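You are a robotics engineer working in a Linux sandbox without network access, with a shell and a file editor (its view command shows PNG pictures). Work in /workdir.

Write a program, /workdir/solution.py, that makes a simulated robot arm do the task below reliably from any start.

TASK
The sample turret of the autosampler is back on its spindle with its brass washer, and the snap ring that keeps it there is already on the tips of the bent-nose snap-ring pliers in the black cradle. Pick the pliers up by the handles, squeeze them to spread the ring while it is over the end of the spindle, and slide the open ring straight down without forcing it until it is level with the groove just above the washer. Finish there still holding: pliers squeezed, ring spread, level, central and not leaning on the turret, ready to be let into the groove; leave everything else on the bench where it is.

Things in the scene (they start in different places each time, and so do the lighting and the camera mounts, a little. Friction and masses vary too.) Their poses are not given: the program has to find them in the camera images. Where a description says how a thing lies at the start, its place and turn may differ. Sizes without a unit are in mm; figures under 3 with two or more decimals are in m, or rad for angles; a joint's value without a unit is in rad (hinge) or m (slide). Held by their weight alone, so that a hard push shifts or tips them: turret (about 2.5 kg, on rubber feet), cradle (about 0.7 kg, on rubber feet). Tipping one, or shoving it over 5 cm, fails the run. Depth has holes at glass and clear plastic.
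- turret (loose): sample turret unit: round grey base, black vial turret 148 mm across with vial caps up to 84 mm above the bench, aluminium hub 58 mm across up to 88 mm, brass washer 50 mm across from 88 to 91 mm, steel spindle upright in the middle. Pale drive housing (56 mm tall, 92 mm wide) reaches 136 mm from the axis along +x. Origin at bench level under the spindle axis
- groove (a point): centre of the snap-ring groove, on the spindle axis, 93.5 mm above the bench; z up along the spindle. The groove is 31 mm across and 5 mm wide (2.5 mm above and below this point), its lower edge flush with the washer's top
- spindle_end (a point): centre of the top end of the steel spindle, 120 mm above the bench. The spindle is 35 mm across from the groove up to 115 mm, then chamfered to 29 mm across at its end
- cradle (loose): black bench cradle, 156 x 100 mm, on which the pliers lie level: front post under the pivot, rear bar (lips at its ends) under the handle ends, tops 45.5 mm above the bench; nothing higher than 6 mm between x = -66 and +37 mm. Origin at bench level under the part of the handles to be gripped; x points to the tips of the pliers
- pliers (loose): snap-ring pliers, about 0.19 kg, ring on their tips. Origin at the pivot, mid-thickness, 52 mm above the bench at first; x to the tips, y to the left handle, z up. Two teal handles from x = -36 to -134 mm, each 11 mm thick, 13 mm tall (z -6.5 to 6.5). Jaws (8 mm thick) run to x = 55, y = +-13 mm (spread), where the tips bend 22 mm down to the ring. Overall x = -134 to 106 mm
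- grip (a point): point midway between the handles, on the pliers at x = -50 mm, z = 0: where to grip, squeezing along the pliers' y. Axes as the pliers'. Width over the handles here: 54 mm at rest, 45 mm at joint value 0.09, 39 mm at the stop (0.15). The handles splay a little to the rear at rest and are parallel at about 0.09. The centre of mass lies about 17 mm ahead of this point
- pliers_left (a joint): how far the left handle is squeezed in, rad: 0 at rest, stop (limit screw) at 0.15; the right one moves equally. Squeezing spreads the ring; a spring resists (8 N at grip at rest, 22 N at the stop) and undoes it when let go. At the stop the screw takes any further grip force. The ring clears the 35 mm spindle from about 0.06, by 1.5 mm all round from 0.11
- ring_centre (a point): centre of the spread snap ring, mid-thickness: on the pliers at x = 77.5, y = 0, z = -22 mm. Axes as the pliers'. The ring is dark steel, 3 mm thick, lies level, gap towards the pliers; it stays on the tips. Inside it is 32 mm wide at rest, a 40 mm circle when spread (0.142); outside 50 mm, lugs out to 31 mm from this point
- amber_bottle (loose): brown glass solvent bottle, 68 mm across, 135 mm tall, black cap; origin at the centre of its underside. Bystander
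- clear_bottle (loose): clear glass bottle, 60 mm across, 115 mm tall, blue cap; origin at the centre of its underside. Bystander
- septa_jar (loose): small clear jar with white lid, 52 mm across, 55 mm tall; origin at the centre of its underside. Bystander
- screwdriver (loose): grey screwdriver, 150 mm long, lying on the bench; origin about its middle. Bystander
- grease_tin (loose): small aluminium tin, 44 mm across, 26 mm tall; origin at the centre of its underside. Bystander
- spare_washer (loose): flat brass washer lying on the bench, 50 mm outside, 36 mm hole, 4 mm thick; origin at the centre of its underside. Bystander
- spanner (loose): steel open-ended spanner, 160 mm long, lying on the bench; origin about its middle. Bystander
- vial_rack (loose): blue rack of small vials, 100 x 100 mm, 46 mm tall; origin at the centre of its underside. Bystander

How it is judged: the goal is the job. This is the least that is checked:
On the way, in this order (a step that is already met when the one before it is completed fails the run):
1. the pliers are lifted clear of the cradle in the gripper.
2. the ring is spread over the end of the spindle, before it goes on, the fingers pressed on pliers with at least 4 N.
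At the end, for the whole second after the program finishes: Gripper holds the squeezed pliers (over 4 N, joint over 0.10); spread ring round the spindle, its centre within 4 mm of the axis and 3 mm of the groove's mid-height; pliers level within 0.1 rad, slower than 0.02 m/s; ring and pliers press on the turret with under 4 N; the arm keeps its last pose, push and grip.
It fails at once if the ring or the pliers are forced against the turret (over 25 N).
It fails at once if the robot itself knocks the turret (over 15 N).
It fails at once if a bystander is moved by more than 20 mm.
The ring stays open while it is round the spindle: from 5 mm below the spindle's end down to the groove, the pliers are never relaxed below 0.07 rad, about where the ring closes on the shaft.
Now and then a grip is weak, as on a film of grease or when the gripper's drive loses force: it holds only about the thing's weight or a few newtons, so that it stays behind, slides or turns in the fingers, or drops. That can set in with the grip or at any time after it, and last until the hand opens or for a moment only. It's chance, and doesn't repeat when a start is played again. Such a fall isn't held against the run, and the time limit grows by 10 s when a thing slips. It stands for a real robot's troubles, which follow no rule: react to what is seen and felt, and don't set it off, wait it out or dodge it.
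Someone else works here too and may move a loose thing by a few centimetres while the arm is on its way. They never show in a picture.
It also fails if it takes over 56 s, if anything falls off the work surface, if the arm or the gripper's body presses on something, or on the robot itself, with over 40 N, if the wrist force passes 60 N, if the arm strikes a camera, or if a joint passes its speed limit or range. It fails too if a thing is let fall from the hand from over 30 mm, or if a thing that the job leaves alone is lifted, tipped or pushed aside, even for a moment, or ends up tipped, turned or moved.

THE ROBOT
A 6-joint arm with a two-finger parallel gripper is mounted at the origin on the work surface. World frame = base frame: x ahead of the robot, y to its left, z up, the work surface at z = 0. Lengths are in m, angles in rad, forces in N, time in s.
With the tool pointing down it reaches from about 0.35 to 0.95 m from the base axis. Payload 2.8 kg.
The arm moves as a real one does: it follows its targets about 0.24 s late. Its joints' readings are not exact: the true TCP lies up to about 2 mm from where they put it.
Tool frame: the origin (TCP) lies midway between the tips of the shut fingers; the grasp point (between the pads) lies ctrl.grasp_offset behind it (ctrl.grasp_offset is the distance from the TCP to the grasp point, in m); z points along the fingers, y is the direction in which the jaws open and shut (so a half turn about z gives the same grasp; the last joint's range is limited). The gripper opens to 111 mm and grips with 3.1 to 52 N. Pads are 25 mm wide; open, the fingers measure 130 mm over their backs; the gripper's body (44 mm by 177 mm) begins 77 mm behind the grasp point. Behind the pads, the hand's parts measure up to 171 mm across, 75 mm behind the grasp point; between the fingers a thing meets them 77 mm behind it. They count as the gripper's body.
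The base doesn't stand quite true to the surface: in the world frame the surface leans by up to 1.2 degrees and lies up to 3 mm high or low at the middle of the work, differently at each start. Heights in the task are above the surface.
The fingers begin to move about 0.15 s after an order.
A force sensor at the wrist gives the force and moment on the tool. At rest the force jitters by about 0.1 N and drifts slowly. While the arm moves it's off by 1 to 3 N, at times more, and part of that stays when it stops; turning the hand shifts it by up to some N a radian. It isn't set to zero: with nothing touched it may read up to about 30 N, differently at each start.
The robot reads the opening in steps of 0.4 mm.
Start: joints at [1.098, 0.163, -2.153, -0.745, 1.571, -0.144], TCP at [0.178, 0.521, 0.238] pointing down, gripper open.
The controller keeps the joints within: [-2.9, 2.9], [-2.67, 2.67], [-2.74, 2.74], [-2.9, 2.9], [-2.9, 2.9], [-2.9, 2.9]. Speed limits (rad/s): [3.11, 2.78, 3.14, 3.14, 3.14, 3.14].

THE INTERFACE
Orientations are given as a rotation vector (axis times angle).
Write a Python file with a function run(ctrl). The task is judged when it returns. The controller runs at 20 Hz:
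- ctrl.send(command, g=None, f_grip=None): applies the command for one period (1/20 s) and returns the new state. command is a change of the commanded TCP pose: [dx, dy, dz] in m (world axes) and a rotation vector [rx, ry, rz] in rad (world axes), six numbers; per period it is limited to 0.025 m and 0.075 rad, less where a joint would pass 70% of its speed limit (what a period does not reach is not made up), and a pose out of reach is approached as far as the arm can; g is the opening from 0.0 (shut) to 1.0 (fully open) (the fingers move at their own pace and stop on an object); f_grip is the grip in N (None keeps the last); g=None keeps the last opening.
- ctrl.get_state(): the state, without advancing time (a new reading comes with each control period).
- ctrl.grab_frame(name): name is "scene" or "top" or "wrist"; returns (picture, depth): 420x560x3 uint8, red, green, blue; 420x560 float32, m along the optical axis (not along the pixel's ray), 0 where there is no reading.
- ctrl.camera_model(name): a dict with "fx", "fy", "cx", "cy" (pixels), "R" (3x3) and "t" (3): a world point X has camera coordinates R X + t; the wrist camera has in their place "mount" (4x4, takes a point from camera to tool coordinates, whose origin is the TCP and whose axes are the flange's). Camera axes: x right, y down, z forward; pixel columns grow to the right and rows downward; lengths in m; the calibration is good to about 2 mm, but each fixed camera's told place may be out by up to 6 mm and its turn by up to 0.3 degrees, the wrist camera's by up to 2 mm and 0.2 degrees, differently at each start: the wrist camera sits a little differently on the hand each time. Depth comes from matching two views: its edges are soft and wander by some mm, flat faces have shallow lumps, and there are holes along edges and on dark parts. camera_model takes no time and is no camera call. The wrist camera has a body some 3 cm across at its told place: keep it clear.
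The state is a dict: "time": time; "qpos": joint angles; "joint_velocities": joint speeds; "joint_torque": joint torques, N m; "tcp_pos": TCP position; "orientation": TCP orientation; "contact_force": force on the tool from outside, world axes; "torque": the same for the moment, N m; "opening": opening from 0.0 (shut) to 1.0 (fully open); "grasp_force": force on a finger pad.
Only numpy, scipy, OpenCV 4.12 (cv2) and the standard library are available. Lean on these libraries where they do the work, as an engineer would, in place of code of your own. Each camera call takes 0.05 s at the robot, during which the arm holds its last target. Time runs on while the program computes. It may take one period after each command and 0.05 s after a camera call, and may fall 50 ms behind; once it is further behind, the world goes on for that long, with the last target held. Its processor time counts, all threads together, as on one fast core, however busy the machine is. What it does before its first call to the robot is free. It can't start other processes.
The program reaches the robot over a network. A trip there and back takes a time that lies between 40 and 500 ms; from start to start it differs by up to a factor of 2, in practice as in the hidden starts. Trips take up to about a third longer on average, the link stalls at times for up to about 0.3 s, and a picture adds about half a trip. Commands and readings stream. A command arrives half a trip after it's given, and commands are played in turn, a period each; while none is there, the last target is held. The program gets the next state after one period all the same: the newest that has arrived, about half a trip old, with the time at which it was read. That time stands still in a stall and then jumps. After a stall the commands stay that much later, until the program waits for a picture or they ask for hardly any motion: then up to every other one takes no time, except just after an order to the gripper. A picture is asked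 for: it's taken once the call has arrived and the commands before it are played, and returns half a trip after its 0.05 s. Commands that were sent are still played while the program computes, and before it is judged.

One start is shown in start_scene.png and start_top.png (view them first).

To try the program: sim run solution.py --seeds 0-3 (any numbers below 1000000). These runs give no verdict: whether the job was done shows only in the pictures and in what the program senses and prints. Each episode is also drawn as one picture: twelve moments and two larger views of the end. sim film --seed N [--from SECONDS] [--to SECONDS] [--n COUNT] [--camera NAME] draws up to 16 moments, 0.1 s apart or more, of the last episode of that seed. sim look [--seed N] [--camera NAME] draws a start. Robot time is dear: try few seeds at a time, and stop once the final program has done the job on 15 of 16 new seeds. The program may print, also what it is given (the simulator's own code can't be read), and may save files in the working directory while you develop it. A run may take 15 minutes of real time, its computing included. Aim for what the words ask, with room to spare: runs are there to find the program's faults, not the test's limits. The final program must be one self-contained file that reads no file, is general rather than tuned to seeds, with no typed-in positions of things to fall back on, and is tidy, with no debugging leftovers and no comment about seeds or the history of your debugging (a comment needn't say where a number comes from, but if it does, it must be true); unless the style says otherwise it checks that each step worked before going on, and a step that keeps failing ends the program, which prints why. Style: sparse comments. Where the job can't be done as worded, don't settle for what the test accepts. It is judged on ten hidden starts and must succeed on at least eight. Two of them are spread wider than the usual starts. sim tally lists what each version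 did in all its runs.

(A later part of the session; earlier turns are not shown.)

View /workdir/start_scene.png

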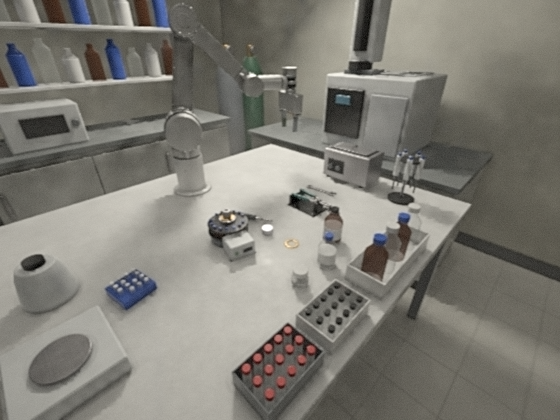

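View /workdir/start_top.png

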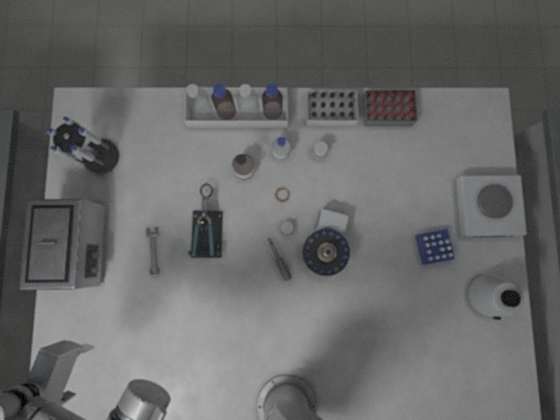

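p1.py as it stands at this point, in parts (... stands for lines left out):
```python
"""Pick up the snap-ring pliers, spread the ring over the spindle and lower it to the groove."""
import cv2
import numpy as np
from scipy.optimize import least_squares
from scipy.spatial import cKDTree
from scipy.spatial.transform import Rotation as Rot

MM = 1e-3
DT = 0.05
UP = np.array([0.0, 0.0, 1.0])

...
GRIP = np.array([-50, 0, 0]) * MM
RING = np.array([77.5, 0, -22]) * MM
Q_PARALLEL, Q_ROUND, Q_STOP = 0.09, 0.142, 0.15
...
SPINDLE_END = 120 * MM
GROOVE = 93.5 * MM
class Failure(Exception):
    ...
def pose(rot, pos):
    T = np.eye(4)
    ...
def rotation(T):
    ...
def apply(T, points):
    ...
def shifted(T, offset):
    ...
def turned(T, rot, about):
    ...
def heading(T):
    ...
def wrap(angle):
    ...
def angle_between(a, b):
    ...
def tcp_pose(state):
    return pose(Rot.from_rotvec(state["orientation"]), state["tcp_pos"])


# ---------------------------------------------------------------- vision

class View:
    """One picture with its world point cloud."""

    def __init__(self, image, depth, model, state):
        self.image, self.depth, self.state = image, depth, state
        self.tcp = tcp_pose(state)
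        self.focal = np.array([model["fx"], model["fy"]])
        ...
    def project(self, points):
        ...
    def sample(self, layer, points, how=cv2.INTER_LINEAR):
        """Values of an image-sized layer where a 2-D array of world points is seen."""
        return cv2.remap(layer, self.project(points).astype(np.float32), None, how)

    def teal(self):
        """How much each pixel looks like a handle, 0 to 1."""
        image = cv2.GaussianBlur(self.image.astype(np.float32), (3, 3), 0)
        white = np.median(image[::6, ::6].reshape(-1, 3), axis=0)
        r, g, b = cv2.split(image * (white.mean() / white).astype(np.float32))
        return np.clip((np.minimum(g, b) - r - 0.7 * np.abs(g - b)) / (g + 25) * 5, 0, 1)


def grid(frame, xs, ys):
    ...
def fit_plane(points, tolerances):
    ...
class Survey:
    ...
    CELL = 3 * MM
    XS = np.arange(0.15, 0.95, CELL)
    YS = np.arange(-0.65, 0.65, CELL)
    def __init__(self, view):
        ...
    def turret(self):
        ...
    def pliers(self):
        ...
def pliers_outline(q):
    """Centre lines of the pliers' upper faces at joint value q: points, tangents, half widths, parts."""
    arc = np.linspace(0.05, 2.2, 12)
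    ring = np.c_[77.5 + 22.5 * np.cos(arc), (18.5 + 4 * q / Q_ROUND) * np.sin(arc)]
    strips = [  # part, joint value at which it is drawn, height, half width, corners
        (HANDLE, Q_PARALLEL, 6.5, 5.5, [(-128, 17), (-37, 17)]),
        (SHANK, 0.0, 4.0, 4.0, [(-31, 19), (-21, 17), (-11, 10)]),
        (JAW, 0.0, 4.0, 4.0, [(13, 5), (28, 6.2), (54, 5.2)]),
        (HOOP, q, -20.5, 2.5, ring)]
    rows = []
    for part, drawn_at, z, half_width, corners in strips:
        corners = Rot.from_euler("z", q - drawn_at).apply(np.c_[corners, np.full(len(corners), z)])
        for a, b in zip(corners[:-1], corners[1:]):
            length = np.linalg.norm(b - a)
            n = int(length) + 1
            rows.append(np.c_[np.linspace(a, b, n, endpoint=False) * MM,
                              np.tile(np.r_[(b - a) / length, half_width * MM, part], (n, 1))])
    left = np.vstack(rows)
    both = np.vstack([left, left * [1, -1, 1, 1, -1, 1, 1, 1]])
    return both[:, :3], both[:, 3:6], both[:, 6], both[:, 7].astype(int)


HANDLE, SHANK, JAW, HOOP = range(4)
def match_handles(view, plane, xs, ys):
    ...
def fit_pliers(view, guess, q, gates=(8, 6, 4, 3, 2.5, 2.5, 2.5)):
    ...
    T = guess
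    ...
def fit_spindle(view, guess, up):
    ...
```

```bash
cd /workdir; cat > solution.py <<'E'
"""Pick up the snap-ring pliers, spread the ring over the spindle and lower it to the groove.

The top camera gives rough places. All fine work uses the wrist camera, which sees the pliers
and the spindle in one picture, so that errors of its mount and of the arm cancel.
"""
import cv2
import numpy as np
from scipy.optimize import least_squares
from scipy.spatial import cKDTree
from scipy.spatial.transform import Rotation as Rot

MM = 1e-3
DT = 0.05
UP = np.array([0.0, 0.0, 1.0])
FLIP = Rot.from_euler("x", np.pi)

# Pliers, in their own frame
GRIP = np.array([-50, 0, 0]) * MM
RING = np.array([77.5, 0, -22]) * MM
NOSE = np.array([103, 0, -23.5]) * MM
Q_PARALLEL, Q_ROUND, Q_STOP = 0.09, 0.142, 0.15
Q_SPREAD = 0.13
HANDLE, SHANK, JAW, HOOP = range(4)

# Turret, heights above the bench
SPINDLE_END = 120 * MM
GROOVE = 93.5 * MM

# Hand
STROKE = 111 * MM
PAD_WIDTH = 25 * MM
CARRY_FORCE = 11.5  # holds the pliers with the ring still mostly closed
SPREAD_FORCE = 45.0
TILTS = (0.35, 0.3, 0.25, 0.2)  # fingers lean towards the tips, which brings the ring into view
CARRY_HEIGHT = 0.25  # of the grip: pliers that swing nose down still pass over the vials
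ATTEMPTS = 4


class Failure(Exception):
    """The job cannot go on."""


class Setback(Exception):
    """A step did not work, but may be tried again."""


class Contact(Setback):
    """A guarded move met something."""


# ---------------------------------------------------------------- geometry

def pose(rot, pos):
    T = np.eye(4)
    T[:3, :3], T[:3, 3] = rot.as_matrix(), pos
    return T


def rotation(T):
    return Rot.from_matrix(T[:3, :3])


def apply(T, points):
    return points @ T[:3, :3].T + T[:3, 3]


def shifted(T, offset):
    return pose(rotation(T), T[:3, 3] + offset)


def placed(rot, point, at):
    """The pose with this rotation that puts a point of the body at a place."""
    return pose(rot, at - rot.apply(point))


def upright(normal, yaw=0.0):
    return Rot.align_vectors([normal], [UP])[0] * Rot.from_euler("z", yaw)


def heading(T):
    return np.arctan2(T[1, 0], T[0, 0])


def wrap(angle):
    return (angle + np.pi) % (2 * np.pi) - np.pi


def angle_between(a, b):
    return np.arctan2(np.linalg.norm(np.cross(a, b)), a @ b)


def tcp_pose(state):
    return pose(Rot.from_rotvec(state["orientation"]), state["tcp_pos"])


def squeeze_of(state):
    """The pliers' joint value from the opening. Splayed handles bear on one edge of the pads."""
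    return np.interp(state["opening"] * STROKE, np.array([39, 45, 56]) * MM, [Q_STOP, Q_PARALLEL, 0])


# ---------------------------------------------------------------- vision

class View:
    """One picture with its world point cloud."""

    def __init__(self, image, depth, model, state):
        self.image, self.state = image, state
        self.tcp = tcp_pose(state)
        self.focal = np.array([model["fx"], model["fy"]])
        self.centre = np.array([model["cx"], model["cy"]])
        if "mount" in model:
            self.camera = self.tcp @ model["mount"]
        else:
            self.camera = np.linalg.inv(pose(Rot.from_matrix(model["R"]), model["t"]))
        self.rows, self.cols = np.nonzero(depth)
        z = depth[self.rows, self.cols][:, None]
        self.cloud = apply(self.camera, np.c_[(np.c_[self.cols, self.rows] - self.centre) / self.focal * z, z])

    def project(self, points):
        local = apply(np.linalg.inv(self.camera), points)
        return local[..., :2] / local[..., 2:] * self.focal + self.centre

    def sample(self, layer, points):
        """Values of an image-sized layer where a 2-D array of world points is seen."""
        return cv2.remap(layer, self.project(points).astype(np.float32), None, cv2.INTER_LINEAR)

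    def layer(self, values):
        """An image from one value per cloud point."""
        layer = np.zeros(self.image.shape[:2], np.float32)
        layer[self.rows, self.cols] = values
        return layer

    def teal(self):
        """How much each pixel looks like a handle, 0 to 1."""
        image = cv2.GaussianBlur(self.image.astype(np.float32), (3, 3), 0)
        white = np.median(image[::6, ::6].reshape(-1, 3), axis=0)
        r, g, b = cv2.split(image * (white.mean() / white).astype(np.float32))
        return np.clip((np.minimum(g, b) - r - 0.7 * np.abs(g - b)) / (g + 25) * 5, 0, 1)


def fit_bench(points):
    """Frame on the bench's surface, its origin over the world's."""
    points = points[np.abs(points[:, 2]) < 0.03][::7]
    design = np.c_[points[:, :2], np.ones(len(points))]
    coef = np.array([0, 0, np.median(points[:, 2])])
    for tolerance in (0.02, 0.01, 0.005, 0.004):
        near = np.abs(design @ coef - points[:, 2]) < tolerance
        coef = np.linalg.lstsq(design[near], points[near, 2], rcond=None)[0]
    return pose(upright([-coef[0], -coef[1], 1]), coef[2] * UP)


def fit_disc(view, frame, radius, sign):
    """Centre of a disc near a frame's origin, in its plane, or None. sign: +1 dark, -1 bright."""
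    grey = cv2.cvtColor(view.image, cv2.COLOR_RGB2GRAY).astype(np.float32)
    angles = np.linspace(0, 2 * np.pi, 48, endpoint=False)
    design = np.c_[np.cos(angles), np.sin(angles), np.ones(len(angles))]
    spokes = design[:, :2] @ frame[:3, :2].T
    centre = frame[:3, 3]
    for span in (0.65, 0.4, 0.25):
        radii = np.arange(1 - span, 1 + span, 0.1 * MM / radius) * radius
        profiles = view.sample(grey, centre + spokes[:, None] * radii[:, None])
        rim = radii[np.argmax(sign * np.gradient(cv2.GaussianBlur(profiles, (15, 1), 0), axis=1), axis=1)] / MM
        fit = least_squares(lambda c: design @ c - rim, [0, 0, radius / MM], loss="cauchy", f_scale=0.3)
        centre = centre + frame[:3, :2] @ fit.x[:2] * MM
    good = np.mean(np.abs(fit.fun) < 0.5) > 0.55 and abs(fit.x[2] - radius / MM) < 0.7
    return centre if good else None


def pliers_outline(q):
    """Centre lines of the pliers' upper faces at joint value q: points, tangents, half widths, parts."""
    angles = np.linspace(0.05, 2.2, 12)
    slack = 1 - q / Q_ROUND
    hoop = np.c_[77.5 + (22.5 + 3 * slack) * np.cos(angles), (22.5 - 4 * slack) * np.sin(angles)]
    strips = [  # part, joint value at which it is drawn, height, half width, corners; mm
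        (HANDLE, Q_PARALLEL, 6.5, 5.5, [(-128, 17), (-37, 17)]),
        (SHANK, 0.0, 4.0, 4.0, [(-31, 19.5), (-21, 17.5), (-11, 10)]),
        (JAW, 0.0, 4.0, 4.0, [(13, 5), (28, 6.2), (54, 5.2)]),
        (HOOP, q, -20.5, 2.5, hoop)]
    rows = []
    for part, drawn_at, z, half_width, corners in strips:
        corners = Rot.from_euler("z", q - drawn_at).apply(np.c_[corners, np.full(len(corners), z)])
        for a, b in zip(corners[:-1], corners[1:]):
            length = np.linalg.norm(b - a)
            n = int(length) + 1
            rows.append(np.c_[np.linspace(a, b, n, endpoint=False) * MM,
                              np.tile(np.r_[(b - a) / length, half_width * MM, part], (n, 1))])
    left = np.vstack(rows)
    both = np.vstack([left, left * [1, -1, 1, 1, -1, 1, 1, 1]])
    return both[:, :3], both[:, 3:6], both[:, 6], both[:, 7].astype(int)


def match_handles(view, plane, xs, ys, floor):
    """Rough pose of relaxed pliers from the teal seen on a plane, or None.

    Of the two ways round, the one wins whose jaws lie on something higher than floor.
    """
    cell = xs[1] - xs[0]
    x, y = np.meshgrid(xs, ys)
    where = apply(plane, np.dstack([x, y, np.zeros_like(x)]))
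    teal = view.sample(view.teal(), where)
    raised = view.sample(view.layer(apply(np.linalg.inv(plane), view.cloud)[:, 2] > floor), where)
    points, _, _, parts = pliers_outline(0.0)
    middle = np.array([-0.083, 0, 0])
    half = int(0.06 / cell)
    best, best_score = None, 0.15
    for yaw in np.arange(0, 2 * np.pi, np.pi / 36):
        rot = Rot.from_euler("z", yaw)
        kernel = np.zeros((2 * half + 1,) * 2, np.float32)
        cols, rows = (np.round(rot.apply(points[parts == HANDLE] - middle)[:, :2] / cell).astype(int) + half).T
        kernel[rows, cols] = 1
        kernel = cv2.GaussianBlur(kernel / kernel.sum(), (0, 0), 2 * MM / cell)
        _, score, _, (col, row) = cv2.minMaxLoc(cv2.filter2D(teal, -1, kernel))
        origin = np.array([xs[col], ys[row], 0]) - rot.apply(middle)
        jaws = ((origin + rot.apply(points[parts == JAW]))[None, :, :2] - [xs[0], ys[0]]) / cell
        score *= 1 + 0.3 * cv2.remap(raised, jaws.astype(np.float32), None, cv2.INTER_LINEAR).mean()
        if score > best_score:
            best, best_score = plane @ pose(rot, origin - 6.5 * MM * UP), score
    return best


def fit_pliers(view, guess, q):
    """Pose of the pliers from a wrist view and a guess good to some mm, or None."""
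    points, tangents, half_widths, parts = pliers_outline(q)
    sideways = np.cross(UP, tangents)
    tree = cKDTree(points)
    local = apply(np.linalg.inv(guess), view.cloud)
    cloud = view.cloud[np.all((local > [-0.15, -0.05, -0.04]) & (local < [0.12, 0.05, 0.025]), axis=1)]
    T = guess
    for gate in np.array([8, 6, 4, 3, 2.5, 2.5, 2.5]) * MM:
        local = apply(np.linalg.inv(T), cloud)
        distance, index = tree.query(local, distance_upper_bound=gate + 8 * MM)
        local, index = local[np.isfinite(distance)], index[np.isfinite(distance)]
        offset = local - points[index]
        across = np.sum(offset * sideways[index], axis=1)
        keep = ((np.abs(offset[:, 2]) < gate) & (np.abs(across) < half_widths[index] + gate)
                & (np.abs(np.sum(offset * tangents[index], axis=1)) < 1.5 * MM))
        if keep.sum() < 100:
            return None
        crest = keep & (np.abs(across) < 0.5 * half_widths[index] + gate - 2.5 * MM)
        normals = np.vstack([sideways[index[keep]], np.tile(UP, (crest.sum(), 1))])
        at = np.vstack([points[index[keep]], local[crest]])
        step = np.linalg.lstsq(np.c_[normals, np.cross(at, normals)],
                               np.r_[across[keep], offset[crest, 2]], rcond=1e-3)[0]
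        T = T @ pose(Rot.from_rotvec(step[3:]), step[:3])

    distance = cKDTree(cloud).query(apply(T, points), distance_upper_bound=2.5 * MM)[0]
    seen = [np.isfinite(distance[parts == part]).mean() for part in (HANDLE, SHANK, JAW)]
    if np.any(np.less(seen, (0.25, 0.6, 0.6))):
        return None
    # Edges in the depth wander, the rim of the pivot screw in the picture does not.
    screw = shifted(T, 8 * MM * T[:3, 2])
    centre = fit_disc(view, screw, 6 * MM, -1)
    return T if centre is None else shifted(T, centre - screw[:3, 3])


def find_lying_pliers(view, near, reach):
    """Pose of the pliers, however they lie, within reach of a place in a wrist view, or None."""
    teal = view.cloud[view.teal()[view.rows, view.cols] > 0.6]
    teal = teal[(np.linalg.norm(teal[:, :2] - near[:2], axis=1) < reach) & (teal[:, 2] < view.tcp[2, 3])]
    if len(teal) < 100:
        return None
    teal = teal[np.linalg.norm(teal - np.median(teal, axis=0), axis=1) < 0.09]
    for tolerance in (15 * MM, 8 * MM, 4 * MM):
        if len(teal) < 60:
            return None
        centre = teal.mean(axis=0)
        normal = np.linalg.svd(teal - centre, full_matrices=False)[2][2]
        teal = teal[np.abs((teal - centre) @ normal) < tolerance]
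    span = np.arange(-0.2, 0.2, 2 * MM)
    guess = match_handles(view, pose(upright(normal * np.sign(normal[2])), centre), span, span, -12 * MM)
    if guess is None:
        return None
    return fit_pliers(view, best_supported(view, [shifted(guess, guess[:3, 0] * s * MM)
                                                  for s in sorted(range(-30, 31, 3), key=abs)], 0.0), 0.0)


def best_supported(view, guesses, q):
    """Of some poses of the pliers, the one whose outline lies nearest the cloud."""
    points = pliers_outline(q)[0][::5]
    tree = cKDTree(view.cloud[np.linalg.norm(view.cloud - guesses[0][:3, 3], axis=1) < 0.2][::2])
    costs = [np.minimum(tree.query(apply(T, points), distance_upper_bound=8 * MM)[0], 8 * MM).sum()
             for T in guesses]
    return guesses[int(np.argmin(costs))]


def fit_spindle(view, guess, up, reach):
    """Centre of the spindle's end in a wrist view, or None, and whether its dark disc confirms it."""
    frame = pose(upright(up), guess)
    local = apply(np.linalg.inv(frame), view.cloud)
    top = local[(np.abs(local[:, 2]) < 14 * MM) & (np.linalg.norm(local[:, :2], axis=1) < reach + 0.02)]
    if len(top) < 100:
        return None, False
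    flat = cKDTree(top * [1, 1, 8])
    seeds = top[::5]
    centre = seeds[np.argmax(flat.query_ball_point(seeds * [1, 1, 8], 15 * MM, return_length=True))]
    top = top[np.abs(top[:, 2] - centre[2]) < 2.5 * MM]
    for _ in range(3):
        centre = top[np.linalg.norm(top - centre, axis=1) < 19 * MM].mean(axis=0)
    face = top[np.linalg.norm(top - centre, axis=1) < 11 * MM]
    if len(face) < 50:
        return None, False
    rough = apply(frame, np.r_[centre[:2], np.median(face[:, 2])])
    exact = fit_disc(view, pose(upright(up), rough), 8.4 * MM, +1)
    return (rough, False) if exact is None else (exact, True)


class Survey:
    """The part of the bench that the arm can reach, as the top camera sees it."""

    XS = np.arange(0.2, 0.95, 3 * MM)
    YS = np.arange(-0.65, 0.65, 3 * MM)

    def __init__(self, view):
        self.view = view
        low, high = [self.XS[0], self.YS[0], -0.03], [self.XS[-1], self.YS[-1], 0.35]
        cloud = view.cloud[np.all((view.cloud > low) & (view.cloud < high), axis=1)]
        self.bench = fit_bench(cloud)
        self.up = self.bench[:3, 2]
        self.points = apply(np.linalg.inv(self.bench), cloud)

    def spindle_end(self):
        """A peak as high as the spindle in the middle of a disc as high as the turret."""
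        deck = self.points[(self.points[:, 2] > 0.062) & (self.points[:, 2] < 0.135)]
        peaks = deck[deck[:, 2] > 0.103]
        tree = cKDTree(deck[:, :2])
        pixels_per_area = (self.view.focal[0] / self.view.camera[2, 3]) ** 2
        best, best_score = None, 0.35 * np.pi * (0.072 ** 2 - 0.03 ** 2) * pixels_per_area
        for peak in peaks[::3]:
            near = deck[tree.query_ball_point(peak[:2], 0.095)]
            radius = np.linalg.norm(near[:, :2] - peak[:2], axis=1)
            low, outer = near[:, 2] < 0.092, radius > 0.03
            score = np.sum(low & outer & (radius < 0.072)) - np.sum(radius > 0.08) - 2 * np.sum(~low & outer)
            if score > best_score:
                best, best_score = peak, score
        if best is None:
            return None
        centre = peaks[np.linalg.norm(peaks[:, :2] - best[:2], axis=1) < 0.03, :2].mean(axis=0)
        return apply(self.bench, np.r_[centre, SPINDLE_END])

    def pliers(self, height):
        """Rough pose of pliers whose handles are about this high above the bench."""
        return match_handles(self.view, shifted(self.bench, height * UP), self.XS, self.YS, 12 * MM - height)

    def obstacles(self, spindle_end):
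        """Points, other than the turret's, that pliers held over the spindle could meet."""
        tall = apply(self.bench, self.points[self.points[:, 2] > 0.075])
        return tall[np.linalg.norm(tall[:, :2] - spindle_end[:2], axis=1) > 0.09]


# ---------------------------------------------------------------- the arm

def joint_margin(T):
    """Least distance of a joint from its limit at a tool pose, rad; negative out of reach."""
    shoulder, upper, fore, side, wrist, tool = 0.2974, 0.4162, 0.3506, 0.0791, 0.2192, 0.2319
    w = T[:3, 3] - tool * T[:3, 2]
    q1 = np.arctan2(w[1], w[0]) - np.arcsin(min(side / np.hypot(w[0], w[1]), 1))
    base = Rot.from_euler("z", q1)
    w, z = base.inv().apply([w, T[:3, 2]])
    pitch, swing = np.arctan2(-z[2], z[0]), np.arcsin(z[1])
    r, h = w[0] - wrist * np.sin(pitch), w[2] - wrist * np.cos(pitch) - shoulder
    cos_elbow = (r * r + h * h - upper ** 2 - fore ** 2) / (2 * upper * fore)
    if abs(cos_elbow) > 1 or r < 0:
        return -1.0
    elbow = np.arccos(cos_elbow)
    q2 = np.arctan2(r, h) - np.arctan2(fore * np.sin(elbow), upper + fore * cos_elbow)
    flange = base * Rot.from_euler("YZY", [pitch, swing, np.pi / 2]) * Rot.from_euler("z", np.pi)
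    q = [q1, q2, elbow, pitch - q2 - elbow, np.pi / 2 + swing, (flange.inv() * rotation(T)).magnitude()]
    return min(np.min([2.9, 2.67, 2.74, 2.9, 2.9, 2.9] - np.abs(q)), elbow - 0.3)


def within_reach(T):
    """The pose, moved away from the base if the elbow cannot fold that far."""
    outward = np.r_[T[:2, 3], 0] / np.hypot(*T[:2, 3])
    options = [shifted(T, outward * push) for push in np.arange(0, 0.12, 0.01)]
    return max(options, key=lambda option: min(joint_margin(option), 0.15))


def polar(T):
    """Radius, azimuth, height and the hand's angles, its yaw counted as the last joint winds."""
    x, y, z = T[:3, 3]
    radius, azimuth = np.hypot(x, y), np.arctan2(y, x)
    arm = azimuth - 0.08 / radius
    yaw, pitch, roll = (rotation(T) * FLIP).as_euler("ZYX")
    return np.array([radius, azimuth, z, arm + wrap(yaw - arm), pitch, roll])


def between(a, b, fractions):
    """Poses from a to b that swing round the base instead of cutting past it."""
    rows = polar(a) + np.outer(fractions, polar(b) - polar(a))
    rots = Rot.from_euler("ZYX", rows[:, 3:]) * FLIP
    return [pose(rot, [r * np.cos(az), r * np.sin(az), z]) for rot, (r, az, z) in zip(rots, rows[:, :3])]


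class Arm:
    """Smooth, guarded moves. Keeps count of the commanded pose, which cannot be read back."""

    def __init__(self, ctrl):
        self.ctrl = ctrl
        self.state = ctrl.get_state()
        self.goal = tcp_pose(self.state)
        self.held = None  # opening and grip force to watch over while moving

    def wait(self, seconds):
        for _ in range(round(seconds / DT)):
            self.state = self.ctrl.send(np.zeros(6))

    def force(self, seconds=0.25):
        """Mean wrist force at rest."""
        readings = []
        for _ in range(round(seconds / DT)):
            self.wait(DT)
            readings.append(self.state["contact_force"])
        return np.mean(readings, axis=0)

    def move(self, target, speed=0.25, guard=None, settle=0.4):
        """Go to a pose at a mean speed. guard is the change of wrist force that stops the move."""
        change = polar(target) - polar(self.goal)
        length = np.linalg.norm([change[0], change[1] * max(polar(target)[0], polar(self.goal)[0]), change[2]])
        duration = max(length / speed, np.linalg.norm(change[3:]) / 0.75, 2.2 * np.sqrt(length), 0.25)
        u = np.linspace(0, 1, int(duration / DT) + 2)[1:]
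        path = between(self.goal, target, u * u * (3 - 2 * u))
        bias = self.force(0.1) if guard else None
        trail, pressed = [self.goal], 0
        for T in path + [path[-1]] * round(settle / DT):
            self.step(T)
            trail.append(T)
            self.check_hold()
            if guard:
                pressed = pressed + 1 if np.linalg.norm(self.state["contact_force"] - bias) > guard else 0
                if pressed > 1:
                    self.back_off(trail)
                    raise Contact("the hand met something on its way")

    def step(self, T):
        turn = (rotation(T) * rotation(self.goal).inv()).as_rotvec()
        self.state = self.ctrl.send(np.r_[T[:3, 3] - self.goal[:3, 3], turn])
        self.goal = T

    def back_off(self, trail):
        """Take back the commands that ran ahead of the arm, and 3 mm more."""
        places = np.array([T[:3, 3] for T in trail])
        index = np.argmin(np.linalg.norm(places - self.state["tcp_pos"], axis=1))
        clear = np.flatnonzero(np.linalg.norm(places[:index] - places[index], axis=1) > 3 * MM)
        for T in between(self.goal, trail[clear[-1] if len(clear) else 0], [1 / 3, 2 / 3, 1]):
            self.step(T)
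        self.wait(0.4)

    def check_hold(self):
        if self.held is not None:
            opening, force = self.held
            if abs(self.state["opening"] - opening) * STROKE > 3 * MM or self.state["grasp_force"] < 0.5 * force:
                raise Setback("the grip gave way")

    def fingers(self, width, force=None, wait=True):
        """Order an opening and wait until the fingers have come to rest."""
        self.held = None
        self.state = self.ctrl.send(np.zeros(6), g=width / STROKE, f_grip=force)
        start, history = self.state["time"], []
        while wait and self.state["time"] < start + 2.0:
            self.wait(DT)
            history.append((self.state["time"], self.state["opening"]))
            recent = [opening for time, opening in history if time > self.state["time"] - 0.25]
            if self.state["time"] > start + 0.7 and len(recent) > 2 and np.ptp(recent) * STROKE < 0.5 * MM:
                break

    def holds_handles(self):
        return 33 * MM < self.state["opening"] * STROKE < 62 * MM and self.state["grasp_force"] > 0.5

    def look(self, camera="wrist"):
        image, depth = self.ctrl.grab_frame(camera)
        self.state = self.ctrl.get_state()
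        if (np.abs(self.state["joint_velocities"]).max() < 0.01
                and np.linalg.norm(self.state["tcp_pos"] - self.goal[:3, 3]) > 5 * MM):
            self.goal = tcp_pose(self.state)
        return View(image, depth, self.ctrl.camera_model(camera), self.state)


# ---------------------------------------------------------------- the job

class Job:
    def __init__(self, ctrl):
        self.arm = Arm(ctrl)
        self.grasp_point = -ctrl.grasp_offset * UP
        self.parked = self.arm.goal
        self.survey = self.up = self.end = None
        self.rest = None  # where the pliers lie, or lay before they were picked up
        self.grasp = None  # pose of the tool on the pliers when it closed
        self.in_hand = None  # pose of the pliers on the tool, as last seen
        self.on_spindle = False

    def run(self):
        self.find_things()
        for _ in range(ATTEMPTS):
            try:
                if self.in_hand is None:
                    self.pick_up()
                self.carry()
                self.spread()
                self.lower()
                return
            except Setback as setback:
                print(f"{self.arm.state['time']:.1f} s: {setback}")
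                self.recover()
        raise Failure(f"no success in {ATTEMPTS} attempts")

    def find_things(self):
        for _ in range(3):
            self.survey = Survey(self.arm.look("top"))
            self.up = self.survey.up
            self.end, self.rest = self.survey.spindle_end(), self.survey.pliers(58 * MM)
            if self.end is not None and self.rest is not None:
                return
        raise Failure(f"the top camera does not find the {'turret' if self.end is None else 'pliers'}")

    def height(self, point):
        return (point - self.survey.bench[:3, 3]) @ self.up

    def carrying_pose(self, tool):
        """The tool pose moved straight up or down to the carrying height."""
        return within_reach(shifted(tool, (CARRY_HEIGHT - self.height(apply(tool, self.grasp_point))) * UP))

    # -- picking up

    def choose_grasp(self, view=None):
        """Pose of the tool on the lying pliers: as tilted as the arm allows, fingertips off the bench."""
        options = []
        for tilt in TILTS:
            grasp = placed(Rot.from_euler("y", -tilt) * FLIP, self.grasp_point - 2 * MM * UP, GRIP)
            margin = min(joint_margin(shifted(self.rest @ grasp, rise * UP)) for rise in (0, 0.035))
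            options.append((min(margin, 0.12), tilt, grasp))
        margin, _, grasp = max(options, key=lambda option: option[:2])
        if view is None:
            return grasp
        if margin < 0.02:
            raise Failure("the pliers lie where the arm cannot take them by the handles")
        tips = np.array([[x, y, 0] for x in (-PAD_WIDTH / 2, PAD_WIDTH / 2) for y in (-0.04, 0.04)])
        gap = apply(np.linalg.inv(fit_bench(view.cloud)) @ self.rest @ grasp, tips)[:, 2].min()
        return shifted(grasp, max(1.5 * MM - gap, 0) * UP)

    def see_lying_pliers(self):
        """Update where the pliers lie. Returns the view and how far they are from where they were."""
        view = self.arm.look()
        grip = apply(self.rest, GRIP)
        found = fit_pliers(view, self.rest, 0.0)
        if found is None:
            found = find_lying_pliers(view, grip, 0.2)
        if found is None:
            raise Setback("the pliers are not where they were expected")
        self.rest = found
        return view, np.linalg.norm(apply(found, GRIP) - grip)

    def pick_up(self):
        arm = self.arm
        arm.fingers(0.088, CARRY_FORCE, wait=False)
        hover = within_reach(shifted(self.rest @ self.choose_grasp(), 0.11 * UP))
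        if np.linalg.norm(hover[:2, 3] - arm.goal[:2, 3]) > 0.15:
            arm.move(self.carrying_pose(hover), settle=0)
        arm.move(hover)
        view, _ = self.see_lying_pliers()

        for _ in range(3):
            self.grasp = self.choose_grasp(view)
            arm.move(shifted(self.rest @ self.grasp, 0.035 * self.rest[:3, 2]), guard=12)
            view, moved = self.see_lying_pliers()
            if moved < 6 * MM:
                break
        self.grasp = self.choose_grasp(view)
        arm.move(self.rest @ self.grasp, speed=0.04, guard=7)
        _, moved = self.see_lying_pliers()
        if moved > 10 * MM:
            raise Setback("the pliers were moved")
        if moved > 2 * MM:
            arm.move(self.rest @ self.grasp, speed=0.02, guard=7)

        self.in_hand = np.linalg.inv(self.grasp)
        self.grip(CARRY_FORCE)
        arm.move(shifted(arm.goal, 0.025 * UP), speed=0.05, guard=15)
        self.see_held_pliers(arm.look(), max_turn=0.12)

    def grip(self, force):
        self.arm.fingers(0.0, force)
        if not self.arm.holds_handles() or self.arm.state["grasp_force"] < 0.6 * force:
            raise Setback("the fingers do not press on the handles")
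        self.arm.held = (self.arm.state["opening"], force)

    # -- the pliers in the hand

    def measure_in_hand(self, view):
        """World pose of the held pliers, even if they have swung or slid, or None."""
        q = squeeze_of(view.state)
        found = fit_pliers(view, view.tcp @ self.in_hand, q)
        if found is None:
            taken = view.tcp @ np.linalg.inv(self.grasp)
            guesses = [taken @ placed(Rot.from_euler("y", droop), GRIP - [slide, 0, 0], GRIP)
                       for droop in np.arange(-0.3, 1.4, 0.05) for slide in np.arange(-0.01, 0.07, 0.008)]
            found = fit_pliers(view, best_supported(view, guesses, q), q)
        if found is not None:
            self.in_hand = np.linalg.inv(view.tcp) @ found
        return found

    def slip(self):
        """How far the pliers have turned and slid in the fingers since they were taken."""
        change = self.grasp @ self.in_hand
        return rotation(change).magnitude(), np.linalg.norm(apply(change, GRIP) - GRIP)

    def see_held_pliers(self, view, max_turn=0.3):
        found = self.measure_in_hand(view) if self.arm.holds_handles() else None
        if found is None:
            raise Setback("the pliers are not in the hand")
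        turn, slide = self.slip()
        if not self.on_spindle and (turn > max_turn or slide > 10 * MM):
            raise Setback(f"the pliers slipped in the fingers by {turn:.2f} rad and {slide / MM:.0f} mm")
        return found

    # -- at the turret

    def ring_at(self, yaw, above, back=0.0, left=0.0):
        """Level pose of the pliers with the ring at a height over the spindle's end."""
        return placed(upright(self.up, yaw), RING + [back, -left, 0], self.end + above * self.up)

    def lookout(self, yaw):
        """Tool pose at the carrying height from which the spindle shows beside the ring."""
        above = CARRY_HEIGHT + RING[2] - SPINDLE_END
        return within_reach(self.ring_at(yaw, above, back=0.04, left=0.06) @ np.linalg.inv(self.in_hand))

    def choose_yaw(self):
        """The side to come from: clear of tall things, easy on the joints, little turning."""
        obstacles = self.survey.obstacles(self.end)
        start, tool = self.carrying_pose(self.arm.goal), np.linalg.inv(self.in_hand)
        options = []
        for yaw in np.arange(-np.pi, np.pi, np.pi / 18):
            work = [self.ring_at(yaw, above) @ tool for above in (GROOVE - SPINDLE_END, 0.025)]
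            margin = min(map(joint_margin, work))
            if margin < 0.1:
                continue
            lookout = self.lookout(yaw)
            way = min(map(joint_margin, between(start, lookout, [0.25, 0.5, 0.75]) + between(lookout, work[1], [0.5])))
            local = apply(np.linalg.inv(self.ring_at(yaw, 0)), obstacles)
            blocked = np.sum((local[:, 0] > -0.19) & (local[:, 0] < 0.05) & (np.abs(local[:, 1]) < 0.11))
            turning = abs(polar(lookout)[3] - polar(start)[3])
            options.append((0.2 * min(blocked, 30) + 0.4 * turning - 6 * min(margin, 0.4) - 20 * min(way, 0.1), yaw))
        if not options:
            raise Failure("the spindle is out of reach")
        return min(options)[1]

    def see_spindle(self, view, reach):
        """Update where the spindle ends. Returns whether that is known exactly."""
        end, exact = fit_spindle(view, self.end, self.up, reach)
        if end is not None and (exact or np.linalg.norm(end - self.end) > 4 * MM):
            self.end = end
        return exact

    def bring(self, pliers, target, **how):
        """Move the hand by as much as takes the pliers from where they are seen to a target."""
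        self.arm.move(target @ np.linalg.inv(pliers) @ self.arm.goal, **how)

    def carry(self):
        arm = self.arm
        yaw = self.choose_yaw()
        arm.move(self.carrying_pose(arm.goal), settle=0)
        arm.move(self.lookout(yaw))
        view = arm.look()
        pliers = self.see_held_pliers(view)
        self.see_spindle(view, 0.09)

        # The camera looks forward and down, so from a little behind it sees the spindle through the ring.
        for _ in range(3):
            self.bring(pliers, self.ring_at(yaw, 0.022, back=0.014), speed=0.12, guard=10)
            view = arm.look()
            pliers = self.see_held_pliers(view)
            if self.see_spindle(view, 0.06):
                self.bring(pliers, self.ring_at(yaw, 0.008), speed=0.04, guard=5, settle=0.2)
                return
        raise Setback("the end of the spindle is not seen")

    def offset(self, pliers, above):
        """Sideways and upward offsets of the ring from a height on the axis, and the pliers' lean."""
        error = apply(pliers, RING) - self.end - above * self.up
        rise = error @ self.up
        return np.linalg.norm(error - rise * self.up), rise, angle_between(pliers[:3, 2], self.up)

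    def spread(self):
        """Squeeze the pliers to their stop and centre the open ring just over the spindle."""
        self.grip(SPREAD_FORCE)
        if squeeze_of(self.arm.state) < Q_SPREAD:
            raise Setback("the ring does not spread")

    def lower(self):
        arm = self.arm
        above = 0.006
        for _ in range(5):
            view = arm.look()
            pliers = self.see_held_pliers(view)
            seen = self.see_spindle(view, 0.06)
            aside, rise, lean = self.offset(pliers, above)
            if seen and aside < 1.5 * MM and abs(rise) < 4 * MM and lean < 0.04:
                break
            self.bring(pliers, self.ring_at(heading(pliers), above), speed=0.03, guard=5)
        else:
            raise Setback("the ring cannot be centred over the spindle")

        free = arm.force()
        self.on_spindle = True
        groove = GROOVE - SPINDLE_END
        for above in [-0.014] + [groove + 0.2 * MM] * 6:
            try:
                self.bring(pliers, self.ring_at(heading(pliers), above), speed=0.018, guard=3.5)
            except Setback as setback:
                print(f"{arm.state['time']:.1f} s: {setback}")
            load = np.linalg.norm(arm.force() - free)
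            view = arm.look()
            if squeeze_of(view.state) < Q_SPREAD:
                raise Setback("the ring closed on the spindle")
            pliers = self.see_held_pliers(view)
            arm.held = (view.state["opening"], SPREAD_FORCE)
            self.see_spindle(view, 0.01)
            aside, rise, lean = self.offset(pliers, groove)
            summary = (f"ring {aside / MM:.1f} mm off the axis and {rise / MM:+.1f} mm from the groove's middle, "
                       f"lean {lean:.3f} rad, load {load:.1f} N, squeeze {squeeze_of(view.state):.3f} rad")
            if aside < 1.2 * MM and -0.4 * MM < rise < 0.8 * MM and lean < 0.03 and load < 2:
                print(f"Done: {summary}")
                return
        raise Failure(f"the ring does not settle at the groove: {summary}")

    # -- after a setback

    def recover(self):
        """Get back to a sound grip, or to an open hand over pliers that have been found."""
        arm = self.arm
        arm.held = None
        arm.wait(0.5)
        if self.in_hand is not None and arm.holds_handles():
            if self.on_spindle:
                raise Failure("the grip failed with the ring on the spindle")
            self.measure_in_hand(arm.look())
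            self.put_back()
        self.in_hand, self.on_spindle = None, False
        arm.fingers(0.08, CARRY_FORCE)
        self.search()

    def put_back(self):
        """Lay the pliers where they came from, nose first if they hang, so that they turn level again."""
        arm = self.arm
        lying = self.rest @ self.grasp
        nose = apply(lying @ self.in_hand, NOSE)
        ahead = self.rest[:3, 0]
        behind = (apply(self.rest, NOSE) - nose) @ ahead
        above = shifted(lying, behind * ahead + max(0.01 - self.height(nose), 0.0) * UP + 0.015 * UP)
        try:
            if np.linalg.norm(arm.goal[:2, 3] - lying[:2, 3]) > 0.05:
                arm.move(self.carrying_pose(arm.goal), settle=0)
                arm.move(self.carrying_pose(above), settle=0)
                if not arm.holds_handles():
                    return
                arm.move(within_reach(above), speed=0.12, guard=12)
            arm.move(shifted(lying, 1 * MM * UP), speed=0.05, guard=10)
        except Contact as contact:
            print(f"{arm.state['time']:.1f} s: {contact}")

    def search(self):
        """Find the pliers under the hand or, failing that, anywhere on the bench."""
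        arm = self.arm
        arm.move(within_reach(shifted(arm.goal, max(0.16 - self.height(arm.goal[:3, 3]), 0) * UP)))
        found = find_lying_pliers(arm.look(), arm.goal[:3, 3], 0.45)
        if found is None:
            arm.move(self.carrying_pose(arm.goal), settle=0)
            arm.move(self.parked)
            found = Survey(arm.look("top")).pliers(0.03)
        if found is None:
            raise Failure("the pliers are lost")
        self.rest = found


def run(ctrl):
    try:
        Job(ctrl).run()
    except Failure as failure:
        print(f"Stopped: {failure}")
E
cat > wrap.py <<'E'


import pickle,os
np.set_printoptions(precision=4,suppress=True,linewidth=200)
_run=run
class W:
    def __init__(s,c): s.c=c;s.log=[];s.st=[];s.grasp_offset=c.grasp_offset;s.camera_model=c.camera_model;s.get_state=c.get_state;s.f=None;s.t0=None;s.done=False;s.on=False
    def send(s,cmd,g=None,f_grip=None):
        st=s.c.get_state()
        if f_grip is not None: s.f=f_grip
        if FAULT:
            force,delay,dur,weak=FAULT
            if g==0 and f_grip==force and s.t0 is None: s.t0=st['time']+delay
            if s.t0 is not None and not s.done and st['time']>s.t0:
                if (g is not None and g>0) or st['time']>s.t0+dur:
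                    s.done=True;f_grip=s.f
                    if weak==0 and g is None: g=0
                elif not s.on:
                    s.on=True;print('FAULT at',st['time'])
                    if weak: f_grip=weak
                    else: g=.6
                elif weak and f_grip is not None: f_grip=weak
        r=s.c.send(cmd,g=g,f_grip=f_grip);s.st.append(r);return r
    def grab_frame(s,n):
        f=s.c.grab_frame(n);st=s.c.get_state();s.log.append(('%.1f'%st['time'],n,f,s.c.camera_model(n),st));return f
def _tr(cls,name,fmt):
    o=getattr(cls,name)
    def f(self,*a,**k):
        r=o(self,*a,**k);print('   %.1f'%self.arm.state['time'],name,fmt(self,r));return r
    setattr(cls,name,f)
if VERB:
    _tr(Job,'see_lying_pliers',lambda j,r:(apply(j.rest,GRIP),rotation(j.rest).as_euler('ZYX'),round(r[1]*1e3,1)))
    _tr(Job,'measure_in_hand',lambda j,r:(r is not None,np.array(j.slip()),round(j.arm.state['opening']*111,1)))
    _tr(Job,'see_spindle',lambda j,r:(r,j.end))
    _tr(Job,'offset',lambda j,r:np.array(r)*1e3)
    _tr(Job,'choose_yaw',lambda j,r:r)
    _tr(Job,'put_back',lambda j,r:r)
    _tr(Job,'search',lambda j,r:(apply(j.rest,GRIP),rotation(j.rest).as_euler('ZYX')))
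def run(ctrl):
    w=W(ctrl);name='d/r%d.pkl'%(abs(ctrl.camera_model('top')['cx'])*1e4%1e5)
    try: _run(w)
    finally:
        q=np.array([s['qpos'] for s in w.st]);print(name,'min margin',np.min([2.9,2.67,2.74,2.9,2.9,2.9]-abs(q),0))
        pickle.dump(w.log,open(name,'wb'));pickle.dump(w.st,open(name+'s','wb'))
E
cat > mk.sh <<'E'
#!/bin/bash
# mk.sh VERB FAULT
(cat solution.py; echo "VERB=$1"; echo "FAULT=$2"; cat wrap.py) > dev.py
E
chmod +x mk.sh; ./mk.sh 1 None; sim run dev.py --seeds 1-4
```

```text
seed 1: stopped at 56.00 s: out of time (56.0 s, 2.98 s of it while the program computed)
  peaks (forces smoothed over 0.04 s; joint_speed as a share of its limit): {'wrist_N': 3.16, 'joint_speed': 0.4}
  printed:
       4.0 see_lying_pliers (array([0.4556, 0.342 , 0.0546]), array([-0.1876,  0.0168, -0.0001]), np.float64(11.0))
       5.4 see_lying_pliers (array([0.4562, 0.3423, 0.0554]), array([-0.1866,  0.0152,  0.0035]), np.float64(1.0))
       7.1 see_lying_pliers (array([0.4554, 0.3419, 0.0551]), array([-0.1868,  0.0168,  0.0015]), np.float64(0.9))
       9.4 measure_in_hand (True, array([0.0241, 0.002 ]), 48.1)
       9.4 choose_yaw 0.6981317007977275
       14.1 measure_in_hand (True, array([0.0235, 0.002 ]), 48.1)
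       14.1 see_spindle (True, array([ 0.5856, -0.2254,  0.1204]))
       15.8 measure_in_hand (True, array([0.0232, 0.002 ]), 48.1)
       15.8 see_spindle (True, array([ 0.5865, -0.2246,  0.1201]))
       17.9 measure_in_hand (True, array([0.0236, 0.0038]), 38.6)
       17.9 see_spindle (True, array([ 0.5861, -0.2247,  0.1206]))
       17.9 offset [2.7136 0.8447 4.4259]
       19.0 measure_in_hand (True, array([0.0243, 0.0038]), 38.6)
       19.0 see_spindle (True, array([ 0.586 , -0.2248,  0.1206]))
       19.0 offset [ 2.1014 -0.7322  1.1492]
       20.1 measure_in_hand (True, array([0.0249, 0.0038]), 38.6)
       20.1 see_spindle (True, array([ 0.5861, -0.2248,  0.1206]))
       20.1 offset [ 1.9124 -0.4112  2.057 ]
       21.3 measure_in_hand (True, array([0.0242, 0.0038]), 38.6)
       21.3 see_spindle (True, array([ 0.5862, -0.2249,  0.1206]))
       21.3 offset [2.2294 1.2256 1.3713]
       22.5 measure_in_hand (True, array([0.023 , 0.0038]), 38.6)
       22.5 see_spindle (True, array([ 0.5864, -0.2251,  0.1209]))
       22.5 offset [1.6392 1.2488 1.3479]
    23.4 s: the ring cannot be centred over the spindle
       24.1 measure_in_hand (True, array([0.024 , 0.0038]), 38.6)
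       30.5 put_back None
       32.7 search (array([0.4548, 0.3433, 0.0549]), array([-0.2016,  0.0191, -0.0011]))
       33.9 see_lying_pliers (array([0.4555, 0.3443, 0.0543]), array([-0.1993,  0.0173,  0.0001]), np.float64(1.4))
       35.4 see_lying_pliers (array([0.4558, 0.3438, 0.0552]), array([-0.1998,  0.0151,  0.0017]), np.float64(1.1))
       37.1 see_lying_pliers (array([0.4555, 0.3435, 0.0551]), array([-0.1999,  0.0167,  0.0006]), np.float64(0.5))
       39.4 measure_in_hand (True, array([0.0181, 0.0019]), 47.8)
       39.4 choose_yaw 0.5235987755982947
       43.9 measure_in_hand (True, array([0.0182, 0.0019]), 47.8)
       43.9 see_spindle (True, array([ 0.5855, -0.2254,  0.1205]))
       45.7 measure_in_hand (True, array([0.018, 0.002]), 47.8)
       45.7 see_spindle (True, array([ 0.5865, -0.2245,  0.1201]))
       47.7 measure_in_hand (True, array([0.0118, 0.0034]), 38.6)
       47.7 see_spindle (True, array([ 0.5862, -0.2246,  0.1207]))
       47.7 offset [2.5699 0.7524 6.0525]
       48.8 measure_in_hand (True, array([0.0114, 0.0034]), 38.6)
       48.8 see_spindle (True, array([ 0.5861, -0.2246,  0.1209]))
       48.8 offset [ 1.7932 -1.7461  3.8237]
       50.0 measure_in_hand (True, array([0.0115, 0.0034]), 38.6)
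       50.0 see_spindle (True, array([ 0.5862, -0.2246,  0.1207]))
       50.0 offset [1.8932 1.8633 2.6861]
       51.1 measure_in_hand (True, array([0.0119, 0.0034]), 38.6)
       51.1 see_spindle (True, array([ 0.586 , -0.2245,  0.1197]))
       51.1 offset [2.1137 1.8082 2.5429]
       52.3 measure_in_hand (True, array([0.0118, 0.0034]), 38.6)
       52.3 see_spindle (True, array([ 0.5862, -0.2246,  0.1207]))
       52.3 offset [ 2.2028 -1.8891  1.5487]
    53.2 s: the ring cannot be centred over the spindle
       53.9 measure_in_hand (True, array([0.0115, 0.0034]), 38.6)
    d/r74430.pkl min margin [1.8024 1.7789 0.2546 1.0321 0.9773 1.2723]
seed 2: ran (27.03 s, 1.52 s of it while the program computed)
  peaks (forces smoothed over 0.04 s; joint_speed as a share of its limit): {'wrist_N': 2.68, 'joint_speed': 0.35}; upsets: ['turret was moved 19 mm at 18.5 s']
  printed:
       6.0 see_lying_pliers (array([ 0.4965, -0.248 ,  0.0481]), array([-0.8519,  0.0045,  0.0121]), np.float64(8.5))
       7.5 see_lying_pliers (array([ 0.4962, -0.2478,  0.0479]), array([-0.8501,  0.0063,  0.0147]), np.float64(0.4))
       9.2 see_lying_pliers (array([ 0.4955, -0.2474,  0.0477]), array([-0.8507,  0.0077,  0.0142]), np.float64(0.8))
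       11.4 measure_in_hand (True, array([0.0194, 0.0015]), 47.8)
       11.4 choose_yaw -1.2217304763960328
       15.9 measure_in_hand (True, array([0.0191, 0.0015]), 47.8)
       15.9 see_spindle (True, array([0.4269, 0.2094, 0.1207]))
       17.8 measure_in_hand (True, array([0.0189, 0.0015]), 47.8)
       17.8 see_spindle (True, array([0.4269, 0.2081, 0.1209]))
       19.8 measure_in_hand (True, array([0.0122, 0.0032]), 38.6)
       19.8 see_spindle (True, array([0.4437, 0.1994, 0.1213]))
       19.8 offset [17.946   1.7411  7.647 ]
       21.2 measure_in_hand (True, array([0.0125, 0.0032]), 38.6)
       21.2 see_spindle (True, array([0.444 , 0.1998, 0.1213]))
       21.2 offset [0.6254 0.124  0.8953]
       23.7 measure_in_hand (True, array([0.0119, 0.0032]), 38.6)
       23.7 see_spindle (True, array([0.4439, 0.1996, 0.1214]))
       23.7 offset [ 0.4157 12.3907  1.157 ]
       25.6 measure_in_hand (True, array([0.0115, 0.0032]), 38.6)
       25.6 see_spindle (True, array([0.4437, 0.1997, 0.1215]))
       25.6 offset [ 0.0692 -0.0163  0.5119]
    Done: ring 0.1 mm off the axis and -0.0 mm from the groove's middle, lean 0.001 rad, load 0.3 N, squeeze 0.150 rad
    d/r74430.pkl min margin [1.8024 1.6739 0.3105 0.7714 1.3229 0.9329]
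seed 3: stopped at 56.00 s: out of time (56.0 s, 2.77 s of it while the program computed)
  peaks (forces smoothed over 0.04 s; joint_speed as a share of its limit): {'wrist_N': 3.15, 'joint_speed': 0.51}; upsets: ['turret was moved 25 mm at 12.1 s']
  printed:
       4.1 see_lying_pliers (array([0.4364, 0.2672, 0.0487]), array([-0.3387, -0.0161,  0.0179]), np.float64(9.6))
       5.5 see_lying_pliers (array([0.4362, 0.2683, 0.0499]), array([-0.3361, -0.0171,  0.0214]), np.float64(1.6))
       7.1 see_lying_pliers (array([0.4359, 0.2667, 0.0496]), array([-0.3377, -0.0161,  0.0186]), np.float64(1.6))
       9.2 measure_in_hand (True, array([0.0237, 0.0024]), 48.1)
       9.2 choose_yaw 0.8726646259971602
       13.6 measure_in_hand (True, array([0.024 , 0.0025]), 48.1)
       13.6 see_spindle (True, array([ 0.4773, -0.2214,  0.1131]))
       15.4 measure_in_hand (True, array([0.0235, 0.0025]), 48.1)
       15.4 see_spindle (True, array([ 0.4781, -0.2198,  0.1135]))
       17.4 measure_in_hand (True, array([0.0253, 0.0044]), 38.6)
       17.4 see_spindle (True, array([ 0.4779, -0.2203,  0.1142]))
       17.4 offset [3.3308 1.033  5.7412]
       18.5 measure_in_hand (True, array([0.025 , 0.0044]), 38.6)
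       18.5 see_spindle (True, array([ 0.4778, -0.2204,  0.1142]))
       18.5 offset [ 2.4702 -0.0383  1.6533]
       19.5 measure_in_hand (True, array([0.0252, 0.0044]), 38.6)
       19.5 see_spindle (True, array([ 0.4784, -0.221 ,  0.1145]))
       19.5 offset [ 1.9898 -0.5854  1.7353]
       20.6 measure_in_hand (True, array([0.0247, 0.0044]), 38.6)
       20.6 see_spindle (True, array([ 0.4779, -0.2203,  0.1142]))
       20.6 offset [ 2.7249 -0.1323  0.4959]
       21.6 measure_in_hand (True, array([0.0255, 0.0044]), 38.6)
       21.6 see_spindle (True, array([ 0.4776, -0.2195,  0.1139]))
       21.6 offset [2.0856 1.4915 1.5244]
    22.5 s: the ring cannot be centred over the spindle
       23.2 measure_in_hand (True, array([0.025 , 0.0044]), 38.6)
       29.5 put_back None
       31.7 search (array([0.4355, 0.2663, 0.048 ]), array([-0.3516, -0.0122,  0.0152]))
       32.8 see_lying_pliers (array([0.4371, 0.267 , 0.049 ]), array([-0.3535, -0.0151,  0.0173]), np.float64(2.1))
       34.2 see_lying_pliers (array([0.4376, 0.2673, 0.05  ]), array([-0.3529, -0.0177,  0.0198]), np.float64(1.1))
       35.8 see_lying_pliers (array([0.4366, 0.2667, 0.0496]), array([-0.3521, -0.0157,  0.0185]), np.float64(1.2))
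       37.9 measure_in_hand (True, array([0.0197, 0.0016]), 48.1)
       37.9 choose_yaw -1.9198621771937638
       41.6 measure_in_hand (True, array([0.0197, 0.0016]), 48.1)
       41.6 see_spindle (True, array([ 0.4759, -0.2218,  0.1139]))
       43.3 measure_in_hand (True, array([0.0184, 0.0016]), 48.1)
       43.3 see_spindle (True, array([ 0.4755, -0.2217,  0.1146]))
       45.2 measure_in_hand (True, array([0.0132, 0.0033]), 38.6)
       45.2 see_spindle (True, array([ 0.4758, -0.2216,  0.1151]))
       45.2 offset [2.8913 1.7537 9.4085]
       46.2 measure_in_hand (True, array([0.0132, 0.0033]), 38.6)
       46.2 see_spindle (True, array([ 0.4758, -0.2215,  0.1149]))
       46.2 offset [ 1.8523 -0.6789  1.6959]
       47.3 measure_in_hand (True, array([0.0139, 0.0032]), 38.6)
       47.3 see_spindle (True, array([ 0.4758, -0.2216,  0.115 ]))
       47.3 offset [1.6765 0.9143 3.2589]
       48.4 measure_in_hand (True, array([0.0143, 0.0033]), 38.6)
       48.4 see_spindle (True, array([ 0.4758, -0.2216,  0.115 ]))
       48.4 offset [1.7496 0.5323 1.9366]
       49.4 measure_in_hand (True, array([0.0137, 0.0032]), 38.6)
       49.4 see_spindle (True, array([ 0.4758, -0.2219,  0.1152]))
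       49.4 offset [ 2.2032 -1.479   6.1495]
    50.3 s: the ring cannot be centred over the spindle
       51.0 measure_in_hand (True, array([0.0138, 0.0033]), 38.6)
    d/r74430.pkl min margin [1.7791 1.7009 0.1629 0.7787 0.9634 0.8559]
seed 4: stopped at 56.00 s: out of time (56.0 s, 2.89 s of it while the program computed)
  peaks (forces smoothed over 0.04 s; joint_speed as a share of its limit): {'wrist_N': 3.02, 'joint_speed': 0.37}
  printed:
       5.8 see_lying_pliers (array([ 0.4675, -0.2488,  0.0572]), array([-0.5417,  0.0053, -0.0078]), np.float64(10.7))
       7.1 see_lying_pliers (array([ 0.4672, -0.2487,  0.0574]), array([-0.5408,  0.0077, -0.0061]), np.float64(0.4))
       8.8 see_lying_pliers (array([ 0.4668, -0.2481,  0.0571]), array([-0.5405,  0.0096, -0.006 ]), np.float64(0.8))
       11.1 measure_in_hand (True, array([0.0211, 0.0016]), 48.1)
       11.1 choose_yaw -0.5235987755983018
       15.5 measure_in_hand (True, array([0.0207, 0.0016]), 48.1)
       15.5 see_spindle (True, array([0.6893, 0.1938, 0.1203]))
       17.2 measure_in_hand (True, array([0.0208, 0.0016]), 48.1)
       17.2 see_spindle (True, array([0.6895, 0.193 , 0.1208]))
       19.0 measure_in_hand (True, array([0.013 , 0.0033]), 39.0)
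       19.0 see_spindle (True, array([0.6894, 0.1935, 0.1207]))
       19.0 offset [2.7279 1.8884 8.5307]
       20.1 measure_in_hand (True, array([0.0124, 0.0033]), 39.0)
       20.1 see_spindle (True, array([0.6891, 0.1934, 0.1204]))
       20.1 offset [ 2.0158 -1.5164  3.8908]
       21.2 measure_in_hand (True, array([0.0124, 0.0033]), 39.0)
       21.2 see_spindle (True, array([0.6894, 0.1935, 0.1207]))
       21.2 offset [1.8343 1.7317 1.834 ]
       22.2 measure_in_hand (True, array([0.0125, 0.0033]), 39.0)
       22.2 see_spindle (True, array([0.6893, 0.1935, 0.1207]))
       22.2 offset [2.2227 1.6076 1.1274]
       23.3 measure_in_hand (True, array([0.0123, 0.0033]), 39.0)
       23.3 see_spindle (True, array([0.6893, 0.1934, 0.1208]))
       23.3 offset [ 2.1351 -1.6777  2.2577]
    24.2 s: the ring cannot be centred over the spindle
       24.9 measure_in_hand (True, array([0.013 , 0.0033]), 39.0)
       30.8 put_back None
       33.0 search (array([ 0.4653, -0.2476,  0.0563]), array([-0.5453,  0.0141, -0.0049]))
       34.3 see_lying_pliers (array([ 0.466 , -0.2482,  0.0565]), array([-0.5459,  0.0117, -0.0056]), np.float64(1.0))
       35.7 see_lying_pliers (array([ 0.4666, -0.249 ,  0.0573]), array([-0.5447,  0.0079, -0.008 ]), np.float64(1.2))
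       37.5 see_lying_pliers (array([ 0.4661, -0.2485,  0.0568]), array([-0.5425,  0.0101, -0.006 ]), np.float64(0.9))
       39.6 measure_in_hand (True, array([0.0214, 0.0014]), 48.1)
       39.6 choose_yaw -0.5235987755983018
       44.0 measure_in_hand (True, array([0.0211, 0.0015]), 48.1)
       44.0 see_spindle (True, array([0.6891, 0.1941, 0.1205]))
       45.8 measure_in_hand (True, array([0.0211, 0.0015]), 48.1)
       45.8 see_spindle (True, array([0.6894, 0.1928, 0.1205]))
       47.8 measure_in_hand (True, array([0.0122, 0.0032]), 39.0)
       47.8 see_spindle (True, array([0.6894, 0.1934, 0.1208]))
       47.8 offset [2.9581 1.4607 7.4481]
       48.8 measure_in_hand (True, array([0.012 , 0.0032]), 39.0)
       48.8 see_spindle (True, array([0.6889, 0.1933, 0.12  ]))
       48.8 offset [1.7651 0.4659 1.0003]
       49.9 measure_in_hand (True, array([0.0122, 0.0032]), 39.0)
       49.9 see_spindle (True, array([0.6894, 0.1935, 0.121 ]))
       49.9 offset [ 1.5887 -0.3026  0.4246]
       51.0 measure_in_hand (True, array([0.0117, 0.0032]), 39.0)
       51.0 see_spindle (True, array([0.6894, 0.1935, 0.1208]))
       51.0 offset [ 1.6498 -0.036   1.3193]
       52.1 measure_in_hand (True, array([0.0121, 0.0032]), 39.0)
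       52.1 see_spindle (True, array([0.6893, 0.1934, 0.1207]))
       52.1 offset [ 1.5908 -0.3087  1.9252]
    53.0 s: the ring cannot be centred over the spindle
       53.6 measure_in_hand (True, array([0.0123, 0.0032]), 39.0)
    d/r74430.pkl min margin [1.8024 1.6743 0.1932 0.6762 1.295  1.902 ]
seed 1 drawn, picture: /workdir/pics/film_8_1.png
seed 2 drawn, picture: /workdir/pics/film_8_2.png
seed 3 drawn, picture: /workdir/pics/film_8_3.png
seed 4 drawn, picture: /workdir/pics/film_8_4.png
4 run
```

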